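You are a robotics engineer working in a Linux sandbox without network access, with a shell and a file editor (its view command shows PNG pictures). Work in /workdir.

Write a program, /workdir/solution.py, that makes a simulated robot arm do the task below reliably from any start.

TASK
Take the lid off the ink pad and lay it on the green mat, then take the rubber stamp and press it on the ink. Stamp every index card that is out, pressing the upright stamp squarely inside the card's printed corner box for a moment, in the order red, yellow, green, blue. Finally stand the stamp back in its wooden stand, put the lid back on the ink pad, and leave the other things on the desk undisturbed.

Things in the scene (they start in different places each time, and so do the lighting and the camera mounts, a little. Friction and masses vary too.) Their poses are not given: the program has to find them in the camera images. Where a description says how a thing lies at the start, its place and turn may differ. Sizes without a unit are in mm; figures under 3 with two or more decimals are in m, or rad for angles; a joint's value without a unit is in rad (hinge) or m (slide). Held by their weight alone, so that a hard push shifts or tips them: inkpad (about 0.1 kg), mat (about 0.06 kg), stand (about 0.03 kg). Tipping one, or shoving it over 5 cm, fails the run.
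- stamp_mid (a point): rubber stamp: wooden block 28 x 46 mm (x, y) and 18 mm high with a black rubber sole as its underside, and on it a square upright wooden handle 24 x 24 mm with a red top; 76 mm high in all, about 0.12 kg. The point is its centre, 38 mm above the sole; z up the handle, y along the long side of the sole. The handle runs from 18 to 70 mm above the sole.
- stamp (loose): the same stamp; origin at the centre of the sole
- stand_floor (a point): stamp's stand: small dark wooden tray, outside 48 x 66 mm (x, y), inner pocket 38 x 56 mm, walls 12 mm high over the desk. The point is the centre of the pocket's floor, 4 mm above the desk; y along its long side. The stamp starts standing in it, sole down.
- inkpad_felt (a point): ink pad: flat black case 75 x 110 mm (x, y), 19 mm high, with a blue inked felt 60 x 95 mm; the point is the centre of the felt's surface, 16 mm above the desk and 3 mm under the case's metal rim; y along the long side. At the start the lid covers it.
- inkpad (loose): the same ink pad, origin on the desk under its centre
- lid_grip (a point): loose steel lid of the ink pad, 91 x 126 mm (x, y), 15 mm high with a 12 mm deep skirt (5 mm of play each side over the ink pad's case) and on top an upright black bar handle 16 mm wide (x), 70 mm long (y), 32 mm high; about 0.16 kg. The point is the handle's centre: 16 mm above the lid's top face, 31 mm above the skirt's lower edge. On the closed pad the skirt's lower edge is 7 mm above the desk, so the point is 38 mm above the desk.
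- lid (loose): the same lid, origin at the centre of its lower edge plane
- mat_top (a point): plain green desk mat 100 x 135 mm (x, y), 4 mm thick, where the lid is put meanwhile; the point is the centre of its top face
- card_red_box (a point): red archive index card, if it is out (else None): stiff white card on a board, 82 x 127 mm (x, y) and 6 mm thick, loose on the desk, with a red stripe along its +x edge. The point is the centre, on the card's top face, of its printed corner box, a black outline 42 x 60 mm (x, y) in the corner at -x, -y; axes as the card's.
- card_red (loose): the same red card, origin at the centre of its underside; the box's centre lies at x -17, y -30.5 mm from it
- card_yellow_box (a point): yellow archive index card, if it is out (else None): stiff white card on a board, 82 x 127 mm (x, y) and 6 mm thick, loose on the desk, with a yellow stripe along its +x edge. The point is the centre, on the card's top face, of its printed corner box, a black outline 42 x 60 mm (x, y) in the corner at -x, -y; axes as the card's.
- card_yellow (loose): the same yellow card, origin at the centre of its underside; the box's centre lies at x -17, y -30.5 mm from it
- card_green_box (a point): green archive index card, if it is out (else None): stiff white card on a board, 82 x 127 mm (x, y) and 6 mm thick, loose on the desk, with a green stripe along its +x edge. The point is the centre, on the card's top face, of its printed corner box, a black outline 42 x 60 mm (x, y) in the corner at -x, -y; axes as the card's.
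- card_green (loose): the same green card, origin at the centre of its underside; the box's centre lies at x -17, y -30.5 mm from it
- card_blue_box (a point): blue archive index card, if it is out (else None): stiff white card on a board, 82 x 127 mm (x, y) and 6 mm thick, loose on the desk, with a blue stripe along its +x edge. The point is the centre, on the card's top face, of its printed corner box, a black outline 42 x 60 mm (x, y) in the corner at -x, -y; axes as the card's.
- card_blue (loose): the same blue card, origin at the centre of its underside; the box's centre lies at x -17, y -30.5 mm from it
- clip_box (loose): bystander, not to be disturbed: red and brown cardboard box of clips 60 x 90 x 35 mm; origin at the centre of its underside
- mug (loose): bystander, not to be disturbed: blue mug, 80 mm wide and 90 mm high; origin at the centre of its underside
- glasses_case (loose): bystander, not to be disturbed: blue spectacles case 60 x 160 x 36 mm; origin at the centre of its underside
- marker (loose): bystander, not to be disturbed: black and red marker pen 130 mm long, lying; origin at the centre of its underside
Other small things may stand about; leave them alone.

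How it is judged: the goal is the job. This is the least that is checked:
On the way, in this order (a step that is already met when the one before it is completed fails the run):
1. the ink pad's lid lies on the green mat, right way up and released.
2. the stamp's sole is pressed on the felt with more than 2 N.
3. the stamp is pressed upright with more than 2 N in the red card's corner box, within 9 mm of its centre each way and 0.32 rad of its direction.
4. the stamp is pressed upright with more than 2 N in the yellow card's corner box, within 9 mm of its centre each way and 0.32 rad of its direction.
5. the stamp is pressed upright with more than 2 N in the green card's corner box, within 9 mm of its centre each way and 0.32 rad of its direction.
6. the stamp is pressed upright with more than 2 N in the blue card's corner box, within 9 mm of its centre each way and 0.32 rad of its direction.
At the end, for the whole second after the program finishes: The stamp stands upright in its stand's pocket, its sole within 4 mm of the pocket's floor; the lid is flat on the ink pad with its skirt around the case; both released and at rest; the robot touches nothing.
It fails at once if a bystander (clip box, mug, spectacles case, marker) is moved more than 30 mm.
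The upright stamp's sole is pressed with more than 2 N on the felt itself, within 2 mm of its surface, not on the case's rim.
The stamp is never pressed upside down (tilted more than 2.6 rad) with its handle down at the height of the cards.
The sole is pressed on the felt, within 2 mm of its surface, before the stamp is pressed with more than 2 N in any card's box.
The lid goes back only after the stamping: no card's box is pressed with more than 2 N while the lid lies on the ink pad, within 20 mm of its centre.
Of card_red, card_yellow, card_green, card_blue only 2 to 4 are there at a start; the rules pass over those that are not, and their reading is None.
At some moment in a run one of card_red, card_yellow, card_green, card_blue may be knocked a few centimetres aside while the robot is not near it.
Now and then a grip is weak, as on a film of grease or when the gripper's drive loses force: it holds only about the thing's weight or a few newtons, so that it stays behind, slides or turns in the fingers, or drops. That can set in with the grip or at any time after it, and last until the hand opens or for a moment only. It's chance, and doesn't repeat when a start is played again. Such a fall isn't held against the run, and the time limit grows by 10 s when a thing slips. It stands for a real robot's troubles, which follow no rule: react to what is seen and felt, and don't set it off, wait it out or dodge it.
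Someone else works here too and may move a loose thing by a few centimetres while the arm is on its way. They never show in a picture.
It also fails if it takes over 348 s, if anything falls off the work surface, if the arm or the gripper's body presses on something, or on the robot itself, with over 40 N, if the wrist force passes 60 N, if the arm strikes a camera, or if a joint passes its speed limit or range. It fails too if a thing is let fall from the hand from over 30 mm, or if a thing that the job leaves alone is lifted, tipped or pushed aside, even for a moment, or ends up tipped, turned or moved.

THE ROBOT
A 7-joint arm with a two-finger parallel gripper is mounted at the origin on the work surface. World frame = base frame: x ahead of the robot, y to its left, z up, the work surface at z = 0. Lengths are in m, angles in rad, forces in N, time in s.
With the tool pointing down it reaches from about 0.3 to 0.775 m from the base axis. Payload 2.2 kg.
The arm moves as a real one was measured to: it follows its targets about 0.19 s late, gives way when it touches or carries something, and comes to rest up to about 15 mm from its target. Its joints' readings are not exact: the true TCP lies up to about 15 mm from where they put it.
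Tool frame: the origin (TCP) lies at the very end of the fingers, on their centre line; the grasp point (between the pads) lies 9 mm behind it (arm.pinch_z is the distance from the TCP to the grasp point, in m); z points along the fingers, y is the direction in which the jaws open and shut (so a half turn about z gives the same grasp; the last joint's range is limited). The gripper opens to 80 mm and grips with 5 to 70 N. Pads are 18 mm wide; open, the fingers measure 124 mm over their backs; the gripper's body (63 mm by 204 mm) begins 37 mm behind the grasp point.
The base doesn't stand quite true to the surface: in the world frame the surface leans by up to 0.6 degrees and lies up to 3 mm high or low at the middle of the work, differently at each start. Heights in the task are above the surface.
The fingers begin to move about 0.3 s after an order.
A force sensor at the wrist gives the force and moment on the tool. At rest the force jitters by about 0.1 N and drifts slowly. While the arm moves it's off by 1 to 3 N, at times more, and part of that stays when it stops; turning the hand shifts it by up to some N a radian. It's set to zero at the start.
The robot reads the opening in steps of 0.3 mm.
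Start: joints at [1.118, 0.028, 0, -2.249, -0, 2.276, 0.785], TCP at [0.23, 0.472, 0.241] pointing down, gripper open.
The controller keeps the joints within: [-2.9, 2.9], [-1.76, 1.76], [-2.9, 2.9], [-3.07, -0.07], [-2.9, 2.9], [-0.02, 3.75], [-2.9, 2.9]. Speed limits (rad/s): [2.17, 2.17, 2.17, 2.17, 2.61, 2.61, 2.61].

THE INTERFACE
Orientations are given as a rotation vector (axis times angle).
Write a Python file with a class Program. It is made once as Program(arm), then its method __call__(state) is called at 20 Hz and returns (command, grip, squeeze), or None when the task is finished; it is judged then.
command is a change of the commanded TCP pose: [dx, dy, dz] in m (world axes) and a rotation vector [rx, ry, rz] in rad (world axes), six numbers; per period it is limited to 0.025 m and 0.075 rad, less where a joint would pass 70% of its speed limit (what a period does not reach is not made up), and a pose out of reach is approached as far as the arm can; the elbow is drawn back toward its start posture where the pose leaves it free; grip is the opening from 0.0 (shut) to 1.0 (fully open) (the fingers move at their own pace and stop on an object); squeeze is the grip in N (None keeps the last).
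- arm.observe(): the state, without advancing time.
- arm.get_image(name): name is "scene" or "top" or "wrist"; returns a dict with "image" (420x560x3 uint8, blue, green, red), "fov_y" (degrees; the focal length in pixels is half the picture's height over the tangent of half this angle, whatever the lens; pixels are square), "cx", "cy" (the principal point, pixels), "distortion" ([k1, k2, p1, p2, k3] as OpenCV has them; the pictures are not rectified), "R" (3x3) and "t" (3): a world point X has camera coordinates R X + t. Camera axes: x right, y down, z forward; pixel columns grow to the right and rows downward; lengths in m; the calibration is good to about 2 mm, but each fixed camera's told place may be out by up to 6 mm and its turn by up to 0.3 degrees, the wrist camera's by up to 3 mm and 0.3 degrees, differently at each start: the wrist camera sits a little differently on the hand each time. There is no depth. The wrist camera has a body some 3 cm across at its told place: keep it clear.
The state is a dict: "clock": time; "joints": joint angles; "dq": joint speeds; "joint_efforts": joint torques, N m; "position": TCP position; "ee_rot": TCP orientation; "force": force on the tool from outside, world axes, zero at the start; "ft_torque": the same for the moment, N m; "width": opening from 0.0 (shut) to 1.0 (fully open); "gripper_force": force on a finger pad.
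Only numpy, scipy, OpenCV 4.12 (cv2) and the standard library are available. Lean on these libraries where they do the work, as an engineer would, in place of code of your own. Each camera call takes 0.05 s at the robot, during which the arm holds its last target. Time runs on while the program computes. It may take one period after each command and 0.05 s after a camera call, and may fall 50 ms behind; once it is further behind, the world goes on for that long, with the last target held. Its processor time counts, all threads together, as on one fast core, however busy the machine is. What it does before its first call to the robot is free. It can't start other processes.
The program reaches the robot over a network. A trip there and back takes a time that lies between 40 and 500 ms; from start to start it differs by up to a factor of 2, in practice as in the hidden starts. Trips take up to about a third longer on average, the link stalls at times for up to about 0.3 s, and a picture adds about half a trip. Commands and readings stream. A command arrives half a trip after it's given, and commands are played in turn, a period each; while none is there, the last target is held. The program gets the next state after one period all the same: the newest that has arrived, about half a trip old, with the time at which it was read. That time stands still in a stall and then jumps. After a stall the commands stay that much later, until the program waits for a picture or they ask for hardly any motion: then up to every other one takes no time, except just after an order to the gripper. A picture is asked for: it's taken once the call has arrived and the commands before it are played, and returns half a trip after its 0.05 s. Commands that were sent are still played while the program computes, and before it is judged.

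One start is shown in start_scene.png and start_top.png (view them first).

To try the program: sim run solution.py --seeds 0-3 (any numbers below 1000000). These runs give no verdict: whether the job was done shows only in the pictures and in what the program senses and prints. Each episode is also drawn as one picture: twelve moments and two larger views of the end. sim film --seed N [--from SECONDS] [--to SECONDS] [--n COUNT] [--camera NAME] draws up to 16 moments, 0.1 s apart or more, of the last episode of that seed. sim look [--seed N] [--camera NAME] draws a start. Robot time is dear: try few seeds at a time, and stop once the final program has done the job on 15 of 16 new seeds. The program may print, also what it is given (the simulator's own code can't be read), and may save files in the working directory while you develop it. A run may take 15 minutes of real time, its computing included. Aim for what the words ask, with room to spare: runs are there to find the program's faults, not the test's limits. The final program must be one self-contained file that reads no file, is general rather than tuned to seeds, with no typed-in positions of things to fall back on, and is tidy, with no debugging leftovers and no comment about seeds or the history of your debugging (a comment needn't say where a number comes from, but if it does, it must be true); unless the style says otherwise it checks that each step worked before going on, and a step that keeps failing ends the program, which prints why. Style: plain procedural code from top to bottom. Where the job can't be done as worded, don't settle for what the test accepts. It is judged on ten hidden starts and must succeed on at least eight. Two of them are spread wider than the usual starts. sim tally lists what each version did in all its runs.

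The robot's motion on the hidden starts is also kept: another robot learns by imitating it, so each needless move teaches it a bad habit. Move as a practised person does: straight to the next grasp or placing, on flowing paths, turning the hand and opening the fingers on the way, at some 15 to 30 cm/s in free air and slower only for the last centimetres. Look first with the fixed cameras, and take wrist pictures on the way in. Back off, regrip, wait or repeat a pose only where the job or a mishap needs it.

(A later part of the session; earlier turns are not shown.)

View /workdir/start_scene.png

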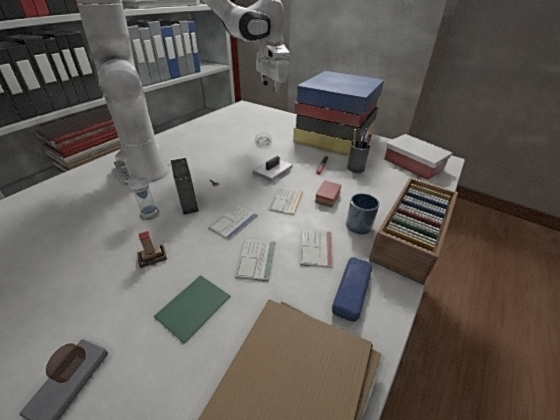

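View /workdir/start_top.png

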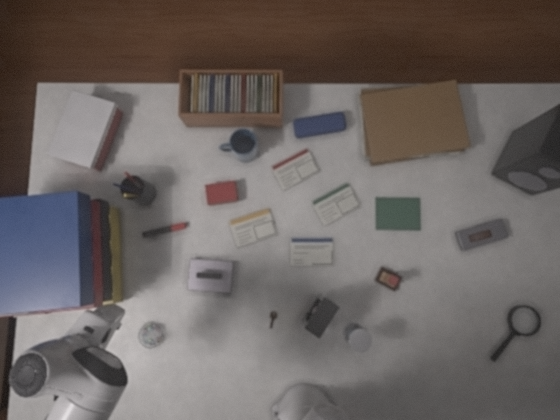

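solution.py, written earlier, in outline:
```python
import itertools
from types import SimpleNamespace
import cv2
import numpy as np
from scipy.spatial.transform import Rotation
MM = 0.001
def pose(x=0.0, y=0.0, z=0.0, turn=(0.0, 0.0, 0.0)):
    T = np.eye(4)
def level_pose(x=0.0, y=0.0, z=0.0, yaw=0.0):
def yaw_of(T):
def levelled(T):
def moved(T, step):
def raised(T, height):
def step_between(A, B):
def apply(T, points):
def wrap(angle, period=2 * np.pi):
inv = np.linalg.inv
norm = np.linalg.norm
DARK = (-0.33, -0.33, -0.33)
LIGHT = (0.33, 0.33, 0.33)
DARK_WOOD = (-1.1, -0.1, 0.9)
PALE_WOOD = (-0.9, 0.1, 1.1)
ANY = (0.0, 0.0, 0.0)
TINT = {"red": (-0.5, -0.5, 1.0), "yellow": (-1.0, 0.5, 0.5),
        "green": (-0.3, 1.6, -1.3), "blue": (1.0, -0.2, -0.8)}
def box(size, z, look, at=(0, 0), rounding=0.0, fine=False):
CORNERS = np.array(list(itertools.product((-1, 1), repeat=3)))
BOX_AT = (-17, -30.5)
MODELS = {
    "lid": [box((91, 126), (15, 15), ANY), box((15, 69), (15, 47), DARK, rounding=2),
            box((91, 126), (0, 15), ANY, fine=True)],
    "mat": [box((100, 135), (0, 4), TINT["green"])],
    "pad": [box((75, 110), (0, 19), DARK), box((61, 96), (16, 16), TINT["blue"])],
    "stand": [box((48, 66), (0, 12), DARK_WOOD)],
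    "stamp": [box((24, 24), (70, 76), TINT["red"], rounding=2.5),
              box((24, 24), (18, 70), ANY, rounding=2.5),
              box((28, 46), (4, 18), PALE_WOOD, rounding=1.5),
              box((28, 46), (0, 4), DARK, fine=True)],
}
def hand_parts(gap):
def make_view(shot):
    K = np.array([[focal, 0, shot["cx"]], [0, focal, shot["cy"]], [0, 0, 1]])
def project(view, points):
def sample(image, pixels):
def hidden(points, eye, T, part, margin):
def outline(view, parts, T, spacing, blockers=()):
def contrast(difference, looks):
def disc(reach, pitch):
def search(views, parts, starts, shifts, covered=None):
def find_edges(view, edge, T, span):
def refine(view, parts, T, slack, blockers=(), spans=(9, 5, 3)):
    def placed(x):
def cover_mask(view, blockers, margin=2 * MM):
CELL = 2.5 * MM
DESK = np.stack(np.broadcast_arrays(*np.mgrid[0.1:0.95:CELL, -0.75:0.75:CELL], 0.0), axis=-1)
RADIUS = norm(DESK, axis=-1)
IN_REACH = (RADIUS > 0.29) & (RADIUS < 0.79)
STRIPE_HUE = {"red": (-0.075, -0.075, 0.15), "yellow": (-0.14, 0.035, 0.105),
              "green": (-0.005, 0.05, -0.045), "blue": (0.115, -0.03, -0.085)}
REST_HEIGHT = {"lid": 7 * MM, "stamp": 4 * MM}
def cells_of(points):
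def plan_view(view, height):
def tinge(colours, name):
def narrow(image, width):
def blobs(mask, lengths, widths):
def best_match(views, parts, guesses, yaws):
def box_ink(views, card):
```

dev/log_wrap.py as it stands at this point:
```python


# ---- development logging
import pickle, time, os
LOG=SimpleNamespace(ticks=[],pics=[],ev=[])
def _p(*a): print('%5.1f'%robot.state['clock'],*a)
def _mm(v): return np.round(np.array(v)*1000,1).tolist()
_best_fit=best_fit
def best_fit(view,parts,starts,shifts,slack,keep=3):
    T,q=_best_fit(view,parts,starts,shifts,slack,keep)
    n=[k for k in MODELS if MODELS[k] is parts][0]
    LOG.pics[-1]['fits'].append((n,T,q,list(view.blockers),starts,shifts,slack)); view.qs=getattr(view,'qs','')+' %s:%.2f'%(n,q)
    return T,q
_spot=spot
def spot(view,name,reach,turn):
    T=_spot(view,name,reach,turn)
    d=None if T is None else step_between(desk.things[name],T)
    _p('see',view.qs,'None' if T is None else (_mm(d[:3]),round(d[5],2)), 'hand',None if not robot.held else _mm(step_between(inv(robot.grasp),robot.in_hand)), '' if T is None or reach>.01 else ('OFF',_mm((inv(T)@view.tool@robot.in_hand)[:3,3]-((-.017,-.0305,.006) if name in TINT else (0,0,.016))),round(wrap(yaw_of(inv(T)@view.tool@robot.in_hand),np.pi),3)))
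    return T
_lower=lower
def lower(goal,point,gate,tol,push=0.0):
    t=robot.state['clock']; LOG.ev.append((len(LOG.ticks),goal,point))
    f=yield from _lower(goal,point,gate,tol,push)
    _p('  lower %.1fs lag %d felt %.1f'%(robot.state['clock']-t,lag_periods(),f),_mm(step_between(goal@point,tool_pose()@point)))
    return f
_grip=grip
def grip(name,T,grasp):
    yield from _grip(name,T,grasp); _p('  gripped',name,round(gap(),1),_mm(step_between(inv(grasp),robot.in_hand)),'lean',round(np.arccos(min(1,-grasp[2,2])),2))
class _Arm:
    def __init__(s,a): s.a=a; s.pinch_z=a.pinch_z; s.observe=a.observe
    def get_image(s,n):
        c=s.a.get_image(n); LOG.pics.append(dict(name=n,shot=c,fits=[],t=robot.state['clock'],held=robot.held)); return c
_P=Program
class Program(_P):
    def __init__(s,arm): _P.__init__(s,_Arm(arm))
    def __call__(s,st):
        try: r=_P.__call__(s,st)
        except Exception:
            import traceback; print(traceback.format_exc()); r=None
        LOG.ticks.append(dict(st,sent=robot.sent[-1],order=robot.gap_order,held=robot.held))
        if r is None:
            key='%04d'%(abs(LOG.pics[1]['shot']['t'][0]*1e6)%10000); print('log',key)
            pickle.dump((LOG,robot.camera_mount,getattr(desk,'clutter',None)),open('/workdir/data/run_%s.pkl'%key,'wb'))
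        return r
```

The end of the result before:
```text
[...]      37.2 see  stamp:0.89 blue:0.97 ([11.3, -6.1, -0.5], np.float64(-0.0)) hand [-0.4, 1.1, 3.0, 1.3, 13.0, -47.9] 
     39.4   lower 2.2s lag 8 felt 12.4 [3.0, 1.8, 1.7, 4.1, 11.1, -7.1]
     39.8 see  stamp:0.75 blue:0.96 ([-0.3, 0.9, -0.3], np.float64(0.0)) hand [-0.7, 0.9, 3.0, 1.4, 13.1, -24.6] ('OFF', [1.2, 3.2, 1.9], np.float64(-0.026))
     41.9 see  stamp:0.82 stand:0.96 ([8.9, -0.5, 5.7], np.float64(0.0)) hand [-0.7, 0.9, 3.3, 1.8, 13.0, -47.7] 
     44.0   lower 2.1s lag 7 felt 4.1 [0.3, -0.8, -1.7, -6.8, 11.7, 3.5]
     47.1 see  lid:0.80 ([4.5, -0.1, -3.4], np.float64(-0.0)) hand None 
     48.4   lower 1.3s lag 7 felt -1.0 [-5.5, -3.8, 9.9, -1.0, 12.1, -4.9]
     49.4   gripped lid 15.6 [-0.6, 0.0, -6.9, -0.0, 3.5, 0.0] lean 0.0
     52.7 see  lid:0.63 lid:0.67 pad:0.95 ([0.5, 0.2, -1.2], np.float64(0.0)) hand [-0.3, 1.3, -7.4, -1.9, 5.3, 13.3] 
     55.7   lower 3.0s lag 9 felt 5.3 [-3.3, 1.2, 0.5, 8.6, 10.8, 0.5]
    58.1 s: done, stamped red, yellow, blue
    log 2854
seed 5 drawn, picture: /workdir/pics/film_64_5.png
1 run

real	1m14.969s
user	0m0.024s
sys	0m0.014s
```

View /workdir/pics/film_64_5.png

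```bash
cd /workdir; cat > dev/show.py <<'E'
import sys,pickle; sys.path.insert(0,'.')
from solution import *
LOG,mount,cl=pickle.load(open('data/run_%s.pkl'%sys.argv[1],'rb'))
lo,hi=(float(sys.argv[2]),float(sys.argv[3])) if len(sys.argv)>2 else (0,999)
ims=[]
for p in LOG.pics[3:]:
    if not lo<=p['t']<=hi: continue
    v=make_view(p['shot']); im=np.clip(v.image*1.25,0,255).astype('u1')
    for n,T,q,bl,*_ in p['fits']:
        for x in project(v,apply(T,outline(v,MODELS[n],T,.004,bl).points)): cv2.circle(im,tuple((x*8).astype(int)),7,(0,255,0),-1,cv2.LINE_AA,3)
    cv2.putText(im,'%.1f '%p['t']+' '.join('%s %.2f'%(f[0],f[2]) for f in p['fits']),(5,20),0,.6,(0,0,255),2); ims.append(im)
ims=ims[:16]
c=3 if len(ims)<=12 else 4
while len(ims)%c: ims.append(ims[0]*0)
cv2.imwrite('pics/show.png',np.vstack([np.hstack(ims[i:i+c]) for i in range(0,len(ims),c)]))
E
cat > dev/plot.py <<'E'
import sys,pickle; sys.path.insert(0,'.')
from solution import *
LOG,mount,cl=pickle.load(open('data/run_%s.pkl'%sys.argv[1],'rb'))
T=LOG.ticks; t=np.array([l['clock'] for l in T]); p=np.array([l['position'] for l in T]); W=1800
im=np.full((1000,W,3),255,'u1')
def pl(y,y0,sc,c,tt=t): cv2.polylines(im,[np.c_[tt/t[-1]*W,y0-y*sc].astype('i4')],False,c,1,cv2.LINE_AA)
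for s in range(0,int(t[-1]),2): x=int(s/t[-1]*W); cv2.line(im,(x,0),(x,1000),(225,)*3); cv2.putText(im,str(s),(x,12),0,.4,(0,0,0))
for y in range(0,1000,50): cv2.line(im,(0,y),(W,y),(235,)*3)
pl(p[:,2],300,1000,(255,0,0)); pl(np.array([l['sent'][2,3] for l in T]),300,1000,(200,200,0))
tt=np.arange(0,t[-1],.1); pp=np.array([np.interp(tt,t,p[:,i]) for i in range(3)]).T
pl(norm(np.gradient(pp,.1,axis=0),axis=1),650,1000,(0,0,255),tt)
pl(np.array([l['force'][2] for l in T]),900,10,(0,128,0)); pl(np.array([l['width'] for l in T]),1000,80,(0,0,0)); pl(np.array([l['joints'][6] for l in T]),750,30,(200,0,200))
for q in LOG.pics: cv2.circle(im,(int(q['t']/t[-1]*W),320),4,(0,0,0),-1)
cv2.imwrite('pics/plot.png',im)
if len(sys.argv)>2:
  np.set_printoptions(linewidth=200,suppress=True,precision=1)
  for k in sys.argv[2:]:
    i,goal,pt=LOG.ev[int(k)]; print('--',k)
    for l in T[i:i+66:2]: print('%.2f'%l['clock'],step_between(goal@pt,l['sent']@pt)*1000,step_between(goal@pt,pose(*l['position'],l['ee_rot'])@pt)*1000,l['force'])
E
python3 dev/show.py 2854; python3 dev/plot.py 2854 4 9
```

View /workdir/pics/show.png

View /workdir/pics/plot.png

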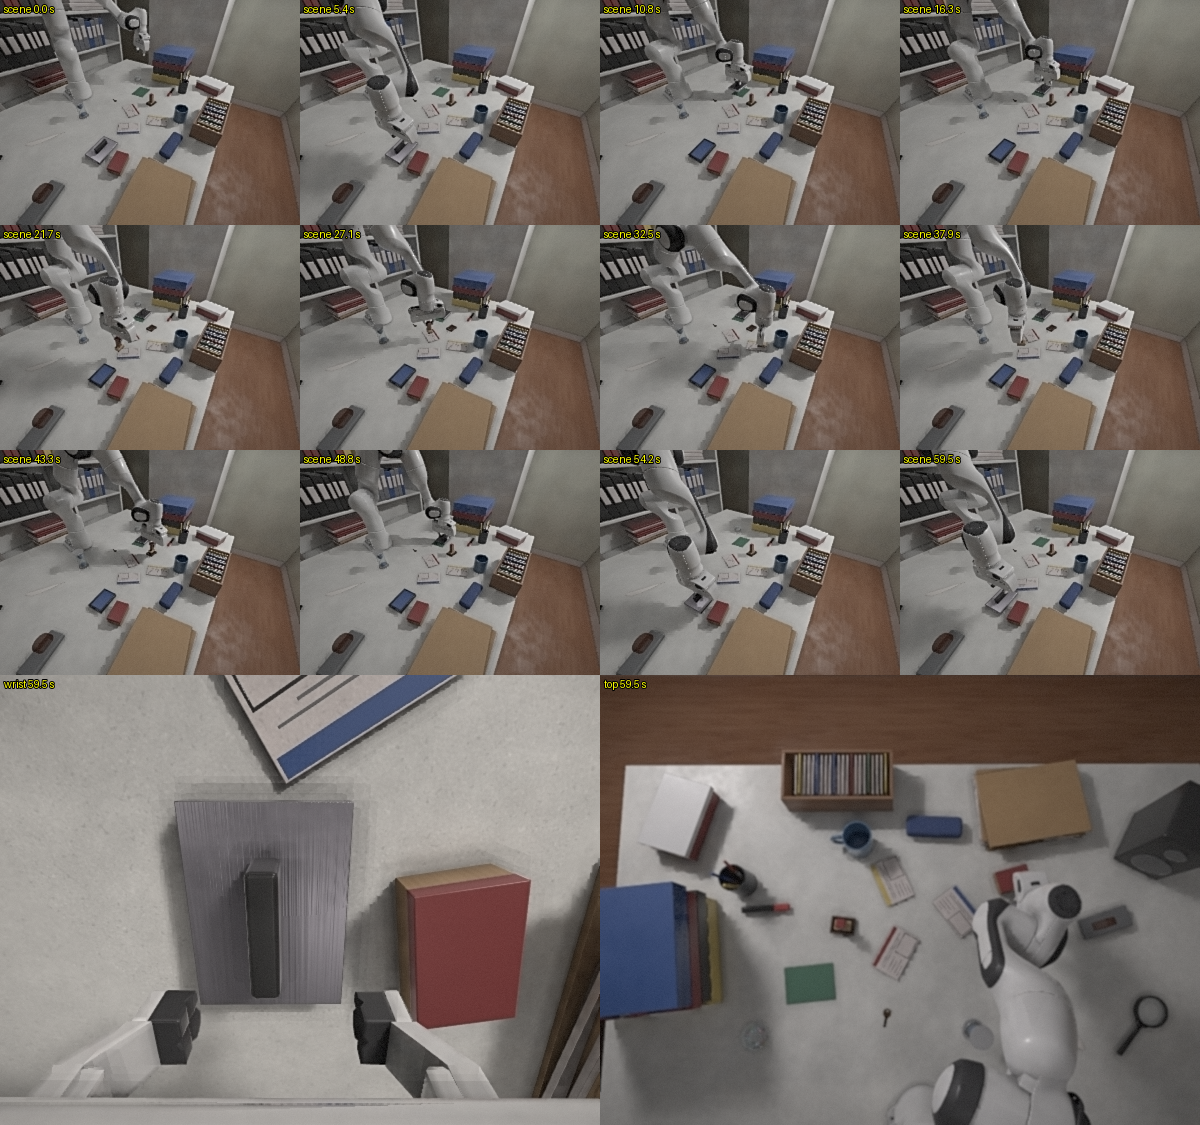

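```text
-- 4
26.78 [ -7.3   4.   60.3  -0.1  -0.3 -35.7] [  11.8  -40.2   51.8   10.9   23.2 -216.2] [-1.2 -0.3 -1.5]
27.17 [ -6.    1.4  57.2  -0.1  -0.9 -17.1] [ -5.3   8.3  54.    7.4  22.1 -68.5] [-0.3 -0.2 -1.2]
27.27 [-3.1 -1.3 49.1 -0.  -1.1  3.8] [ -5.6   8.   54.3   7.   21.6 -63.8] [-0.4 -0.7 -1.2]
27.37 [-1.4 -2.8 38.5 -0.  -1.1 14.3] [ -5.6   7.9  54.4   7.   21.4 -58.7] [-0.3 -0.6 -1.5]
27.45 [-1.4 -3.  30.4 -0.  -0.8 13.6] [ -5.4   7.1  54.3   7.   20.3 -48.8] [-0.  -0.3 -1.3]
27.45 [-1.2 -3.9 24.3 -0.  -0.9 19.7] [ -5.4   7.1  54.3   7.   20.3 -48.8] [-0.  -0.3 -1.3]
27.67 [-0.4 -3.8 18.2 -0.  -0.7 24.2] [ -3.6  -0.1  50.9   3.6   9.3 -16.8] [-0.4 -1.1 -0.1]
27.76 [ 0.5 -2.3 12.6 -0.  -0.4 23.9] [ -3.5  -2.6  45.6   3.1   8.6 -10. ] [ 0.1 -1.2 -1.1]
27.87 [ 1.5 -1.   7.8 -0.  -0.2 22.4] [-4.2 -3.7 39.7  3.5 10.5 -6. ] [-0.4 -0.9 -1.6]
27.97 [ 2.2 -0.4  4.7 -0.  -0.1 21.7] [-4.5 -4.  34.1  3.6 10.  -1.9] [ 0.3 -0.5 -0.6]
28.07 [ 3.1 -0.2  3.  -0.  -0.1 22. ] [-4.9 -4.4 27.7  3.5  9.5  3.3] [-0.8 -0.9 -0.7]
28.18 [ 4.3  0.7  2.3 -0.  -0.  19.9] [-5.7 -4.3 21.   3.7  9.8  7.7] [-0.4 -0.7 -1.3]
28.27 [ 5.6  1.5  2.2 -0.  -0.  16.5] [-6.1 -3.6 15.7  4.1 10.5 11.7] [-0.1 -0.2 -1.5]
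28.37 [ 6.7  1.8  2.6 -0.  -0.  12.5] [-5.9 -2.5 11.1  4.6 11.5 14.9] [-0.4 -0.8 -1.3]
28.47 [ 7.3  1.6  3.9 -0.  -0.   9.4] [-5.1 -1.6  7.2  5.1 12.6 17. ] [-0.5 -0.8 -1.6]
28.57 [ 7.8  1.6  5.4 -0.  -0.   6.4] [-4.  -1.   4.6  5.  13.6 18.1] [-0.4 -0.4 -1.2]
28.65 [ 8.1  1.8  3.8 -0.  -0.   3. ] [-2.9 -0.7  3.4  4.5 14.  19. ] [-0.7 -0.7 -1.4]
28.76 [ 7.9  1.9  1.1 -0.  -0.  -1.3] [-0.9 -0.2  2.9  3.7 13.  20.3] [-0.7 -0.7 -1.3]
28.88 [ 7.4  1.8 -0.6  0.  -0.  -5.5] [ 1.  -0.   3.2  2.7 10.7 21.3] [-0.2 -0.6 -1.3]
28.98 [ 7.   1.8 -2.6  0.  -0.  -7.5] [ 2.4 -0.2  3.8  1.8  8.4 21.4] [-0.1 -1.  -1.5]
29.07 [ 7.   1.8 -5.1  0.  -0.  -7.5] [ 3.4 -0.5  4.2  1.1  6.9 20.5] [ 0.  -1.  -1.6]
29.16 [ 7.   1.8 -5.8  0.  -0.  -7.5] [ 3.6 -0.7  4.2  0.   6.7 18.3] [-0.2 -0.7 -1.2]
29.24 [ 7.   1.8 -6.5  0.  -0.  -7.5] [ 3.1 -0.9  3.4 -1.   8.3 15.7] [-0.3 -0.4 -1.2]
29.86 [ 7.   1.8 -4.1  0.  -0.  -7.5] [ 2.8 -0.9  2.4 -5.9  8.8 11. ] [-5.1 -0.9 10.4]
29.96 [ 7.   1.8  2.7  0.  -0.  -7.5] [ 2.8 -0.9  2.4 -6.   8.7 11.1] [-5.2 -0.7 10.4]
30.04 [ 7.9  2.  13.   0.  -0.  -3.3] [ 2.8 -0.9  2.4 -6.1  8.7 11.1] [-5.1 -0.8 10.5]
30.15 [15.4  3.3 25.7  0.  -0.  29.3] [ 2.8 -0.9  2.4 -6.2  8.6 11.2] [-4.7 -0.9  8.2]
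30.24 [29.4  5.8 38.5  0.1 -0.  90.7] [ 2.9 -0.9  2.6 -6.1  8.3 10.7] [-2.4 -0.8  3.2]
30.35 [ 48.3   9.1  48.8   0.1  -0.  173.4] [ 3.9 -0.7  3.3 -5.1  6.4  8.2] [-1.  -0.6 -1.8]
30.44 [ 69.7  12.9  55.6   0.2  -0.1 267.4] [ 8.1 -0.5  6.5 -4.8 -1.6 10.2] [-0.8 -0.9 -1.4]
30.55 [ 91.6  16.8  57.9   0.2  -0.1 363.3] [16.3 -0.  15.  -6.9 -5.2 39.9] [-0.9 -0.9 -1.6]
30.66 [113.5  20.7  57.9   0.3  -0.1 459.1] [ 30.6   2.4  28.7 -10.   -7.2 101.1] [-0.4 -0.6 -1.2]
30.73 [135.3  24.5  57.9   0.4  -0.1 555. ] [ 42.3   4.9  38.  -11.9  -9.7 151.1] [ 0.4 -0.4 -1. ]
-- 9
52.28 [  7.5 -44.2  58.3   3.6  -1.7 -14.5] [-22.1  35.7  64.5 -18.3 -12.9 -23.6] [-0.2 -0.3 -2.3]
52.85 [  8.5 -39.7  53.9   4.8  -1.5 -11.5] [  0.7 -47.3  58.5 -22.4  -5.6 -22. ] [-0.4 -0.4 -1.8]
52.95 [  7.8 -33.6  45.8   4.7  -1.3  -9.7] [  2.  -45.5  57.6 -20.9  -5.6 -18.8] [-0.1 -0.2 -2.2]
53.04 [  6.5 -26.   36.7   4.   -1.   -7.8] [  2.7 -44.5  57.5 -20.   -5.9 -17.1] [-0.4 -0.5 -1.8]
53.15 [  4.8 -17.9  31.    2.8  -0.7  -6.1] [  4.  -42.7  56.8 -18.4  -6.1 -14. ] [-0.4 -0.7 -1.5]
53.24 [  3.5 -11.7  28.    1.6  -0.4  -5.6] [  4.7 -38.9  54.1 -14.   -3.3  -9. ] [-0.3 -0.5 -1. ]
53.33 [ 3.3 -7.4 26.4  0.8 -0.1 -6.1] [  4.9 -34.1  49.3  -8.    2.5  -2.9] [-0.1 -0.7 -1.2]
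53.45 [ 3.1 -5.5 25.3  0.4 -0.  -8.9] [  4.6 -25.4  39.4   0.9  11.6   6.6] [-0.7 -0.8 -1.6]
53.53 [  2.9  -5.9  24.2   0.2   0.  -12.3] [  4.  -19.5  32.9   4.2  13.2   9.1] [-0.4 -0.6 -1.7]
53.64 [  2.5  -5.8  23.6   0.1  -0.  -13.8] [  2.9 -12.9  26.9   7.6  13.9   9.3] [-0.5 -0.1 -1.9]
53.73 [  2.   -4.7  22.9   0.1   0.  -13.9] [ 2.4 -9.  24.5  9.6 13.6  7.9] [-0.5 -0.  -1.9]
53.85 [  1.5  -3.5  22.4   0.    0.  -12.4] [ 2.4 -6.  23.  11.  12.6  3.8] [-0.4  0.  -1.5]
53.93 [  1.2  -2.   21.6   0.   -0.  -11.2] [ 2.4 -5.6 22.8 11.  12.2  0.9] [-0.6 -0.4 -1.5]
54.00 [  0.9  -1.3  20.8   0.   -0.  -11. ] [ 2.3 -5.5 22.7 10.8 11.8 -1. ] [-0.3 -0.6 -1.5]
54.00 [  0.7  -0.9  20.1   0.    0.  -11.7] [ 2.3 -5.5 22.7 10.8 11.8 -1. ] [-0.3 -0.6 -1.5]
54.00 [  0.2  -0.3  19.3   0.    0.  -12.2] [ 2.3 -5.5 22.7 10.8 11.8 -1. ] [-0.3 -0.6 -1.5]
54.35 [  0.1  -1.   19.6   0.   -0.  -11.4] [ 1.7 -1.8 20.5 11.1 11.3 -2.4] [-0.1 -0.2 -1.2]
54.43 [ -0.2  -0.9  19.5   0.    0.  -10.4] [ 1.7 -1.4 20.3 11.2 11.5 -2.3] [-0.1 -0.2 -1.3]
54.53 [-0.4 -0.6 18.2  0.   0.  -9.8] [ 1.6 -1.2 20.1 10.8 11.4 -1.9] [-0.2 -0.4 -1.2]
54.66 [-0.5 -0.4 13.9  0.   0.  -9.7] [ 1.4 -0.5 19.6 10.6 11.3 -1.9] [-0.3 -0.5 -1.4]
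54.75 [-0.7 -0.4  9.7  0.   0.  -9.8] [ 1.1 -0.  19.  10.5 11.3 -2.2] [-0.4 -0.4 -1.8]
54.83 [-0.7 -0.7  5.8  0.  -0.  -9.6] [ 0.7  0.3 18.6 10.5 11.5 -2.4] [-0.2 -0.1 -1.9]
54.84 [-0.7 -1.   3.   0.  -0.  -9. ] [ 0.7  0.4 18.5 10.5 11.5 -2.4] [-0.3 -0.2 -1.6]
55.06 [-0.6 -0.9  0.4  0.   0.  -8.7] [ 0.1  0.1 18.  10.4 11.7 -1.3] [-0.2 -0.4 -1.5]
55.15 [-0.6 -0.9 -2.1  0.   0.  -8.7] [-0.2  0.2 17.6 10.3 11.1 -1. ] [-0.1 -0.7 -1.4]
55.25 [-0.6 -0.9 -3.7  0.   0.  -8.7] [-0.7  0.5 15.8 10.1 10.3 -0.8] [ 0.1 -0.1 -1.7]
55.31 [-0.6 -0.9 -4.4  0.   0.  -8.7] [-1.1  0.7 14.1 10.  10.1 -0.8] [-0.2 -0.5 -1.6]
55.45 [-0.6 -0.9 -5.1  0.   0.  -8.7] [-2.   1.   8.4  9.7 10.5 -0.3] [-0.1 -0.2 -1.6]
55.55 [-0.6 -0.9 -5.8  0.   0.  -8.7] [-2.8  1.1  4.5  9.6 11.2  0.1] [-0.2 -0.5 -1.8]
55.65 [-0.6 -0.9 -6.5  0.   0.  -8.7] [-3.4  1.3  1.3  9.6 11.7  0.4] [-0.4 -0.3 -0.6]
55.75 [-0.6 -0.9 -6.5  0.   0.  -8.7] [-2.9  0.9  0.7  7.2  9.4  0.1] [-0.8 -0.1  2.4]
55.84 [-0.6 -0.9 -6.5  0.   0.  -8.7] [-2.7  0.8  0.8  6.5  8.6 -0.3] [-0.9  0.   1.8]
55.91 [-0.6 -0.9 -6.5  0.   0.  -8.7] [-2.7  0.8  0.7  6.5  8.6 -0.4] [-0.9  0.   1.6]
```

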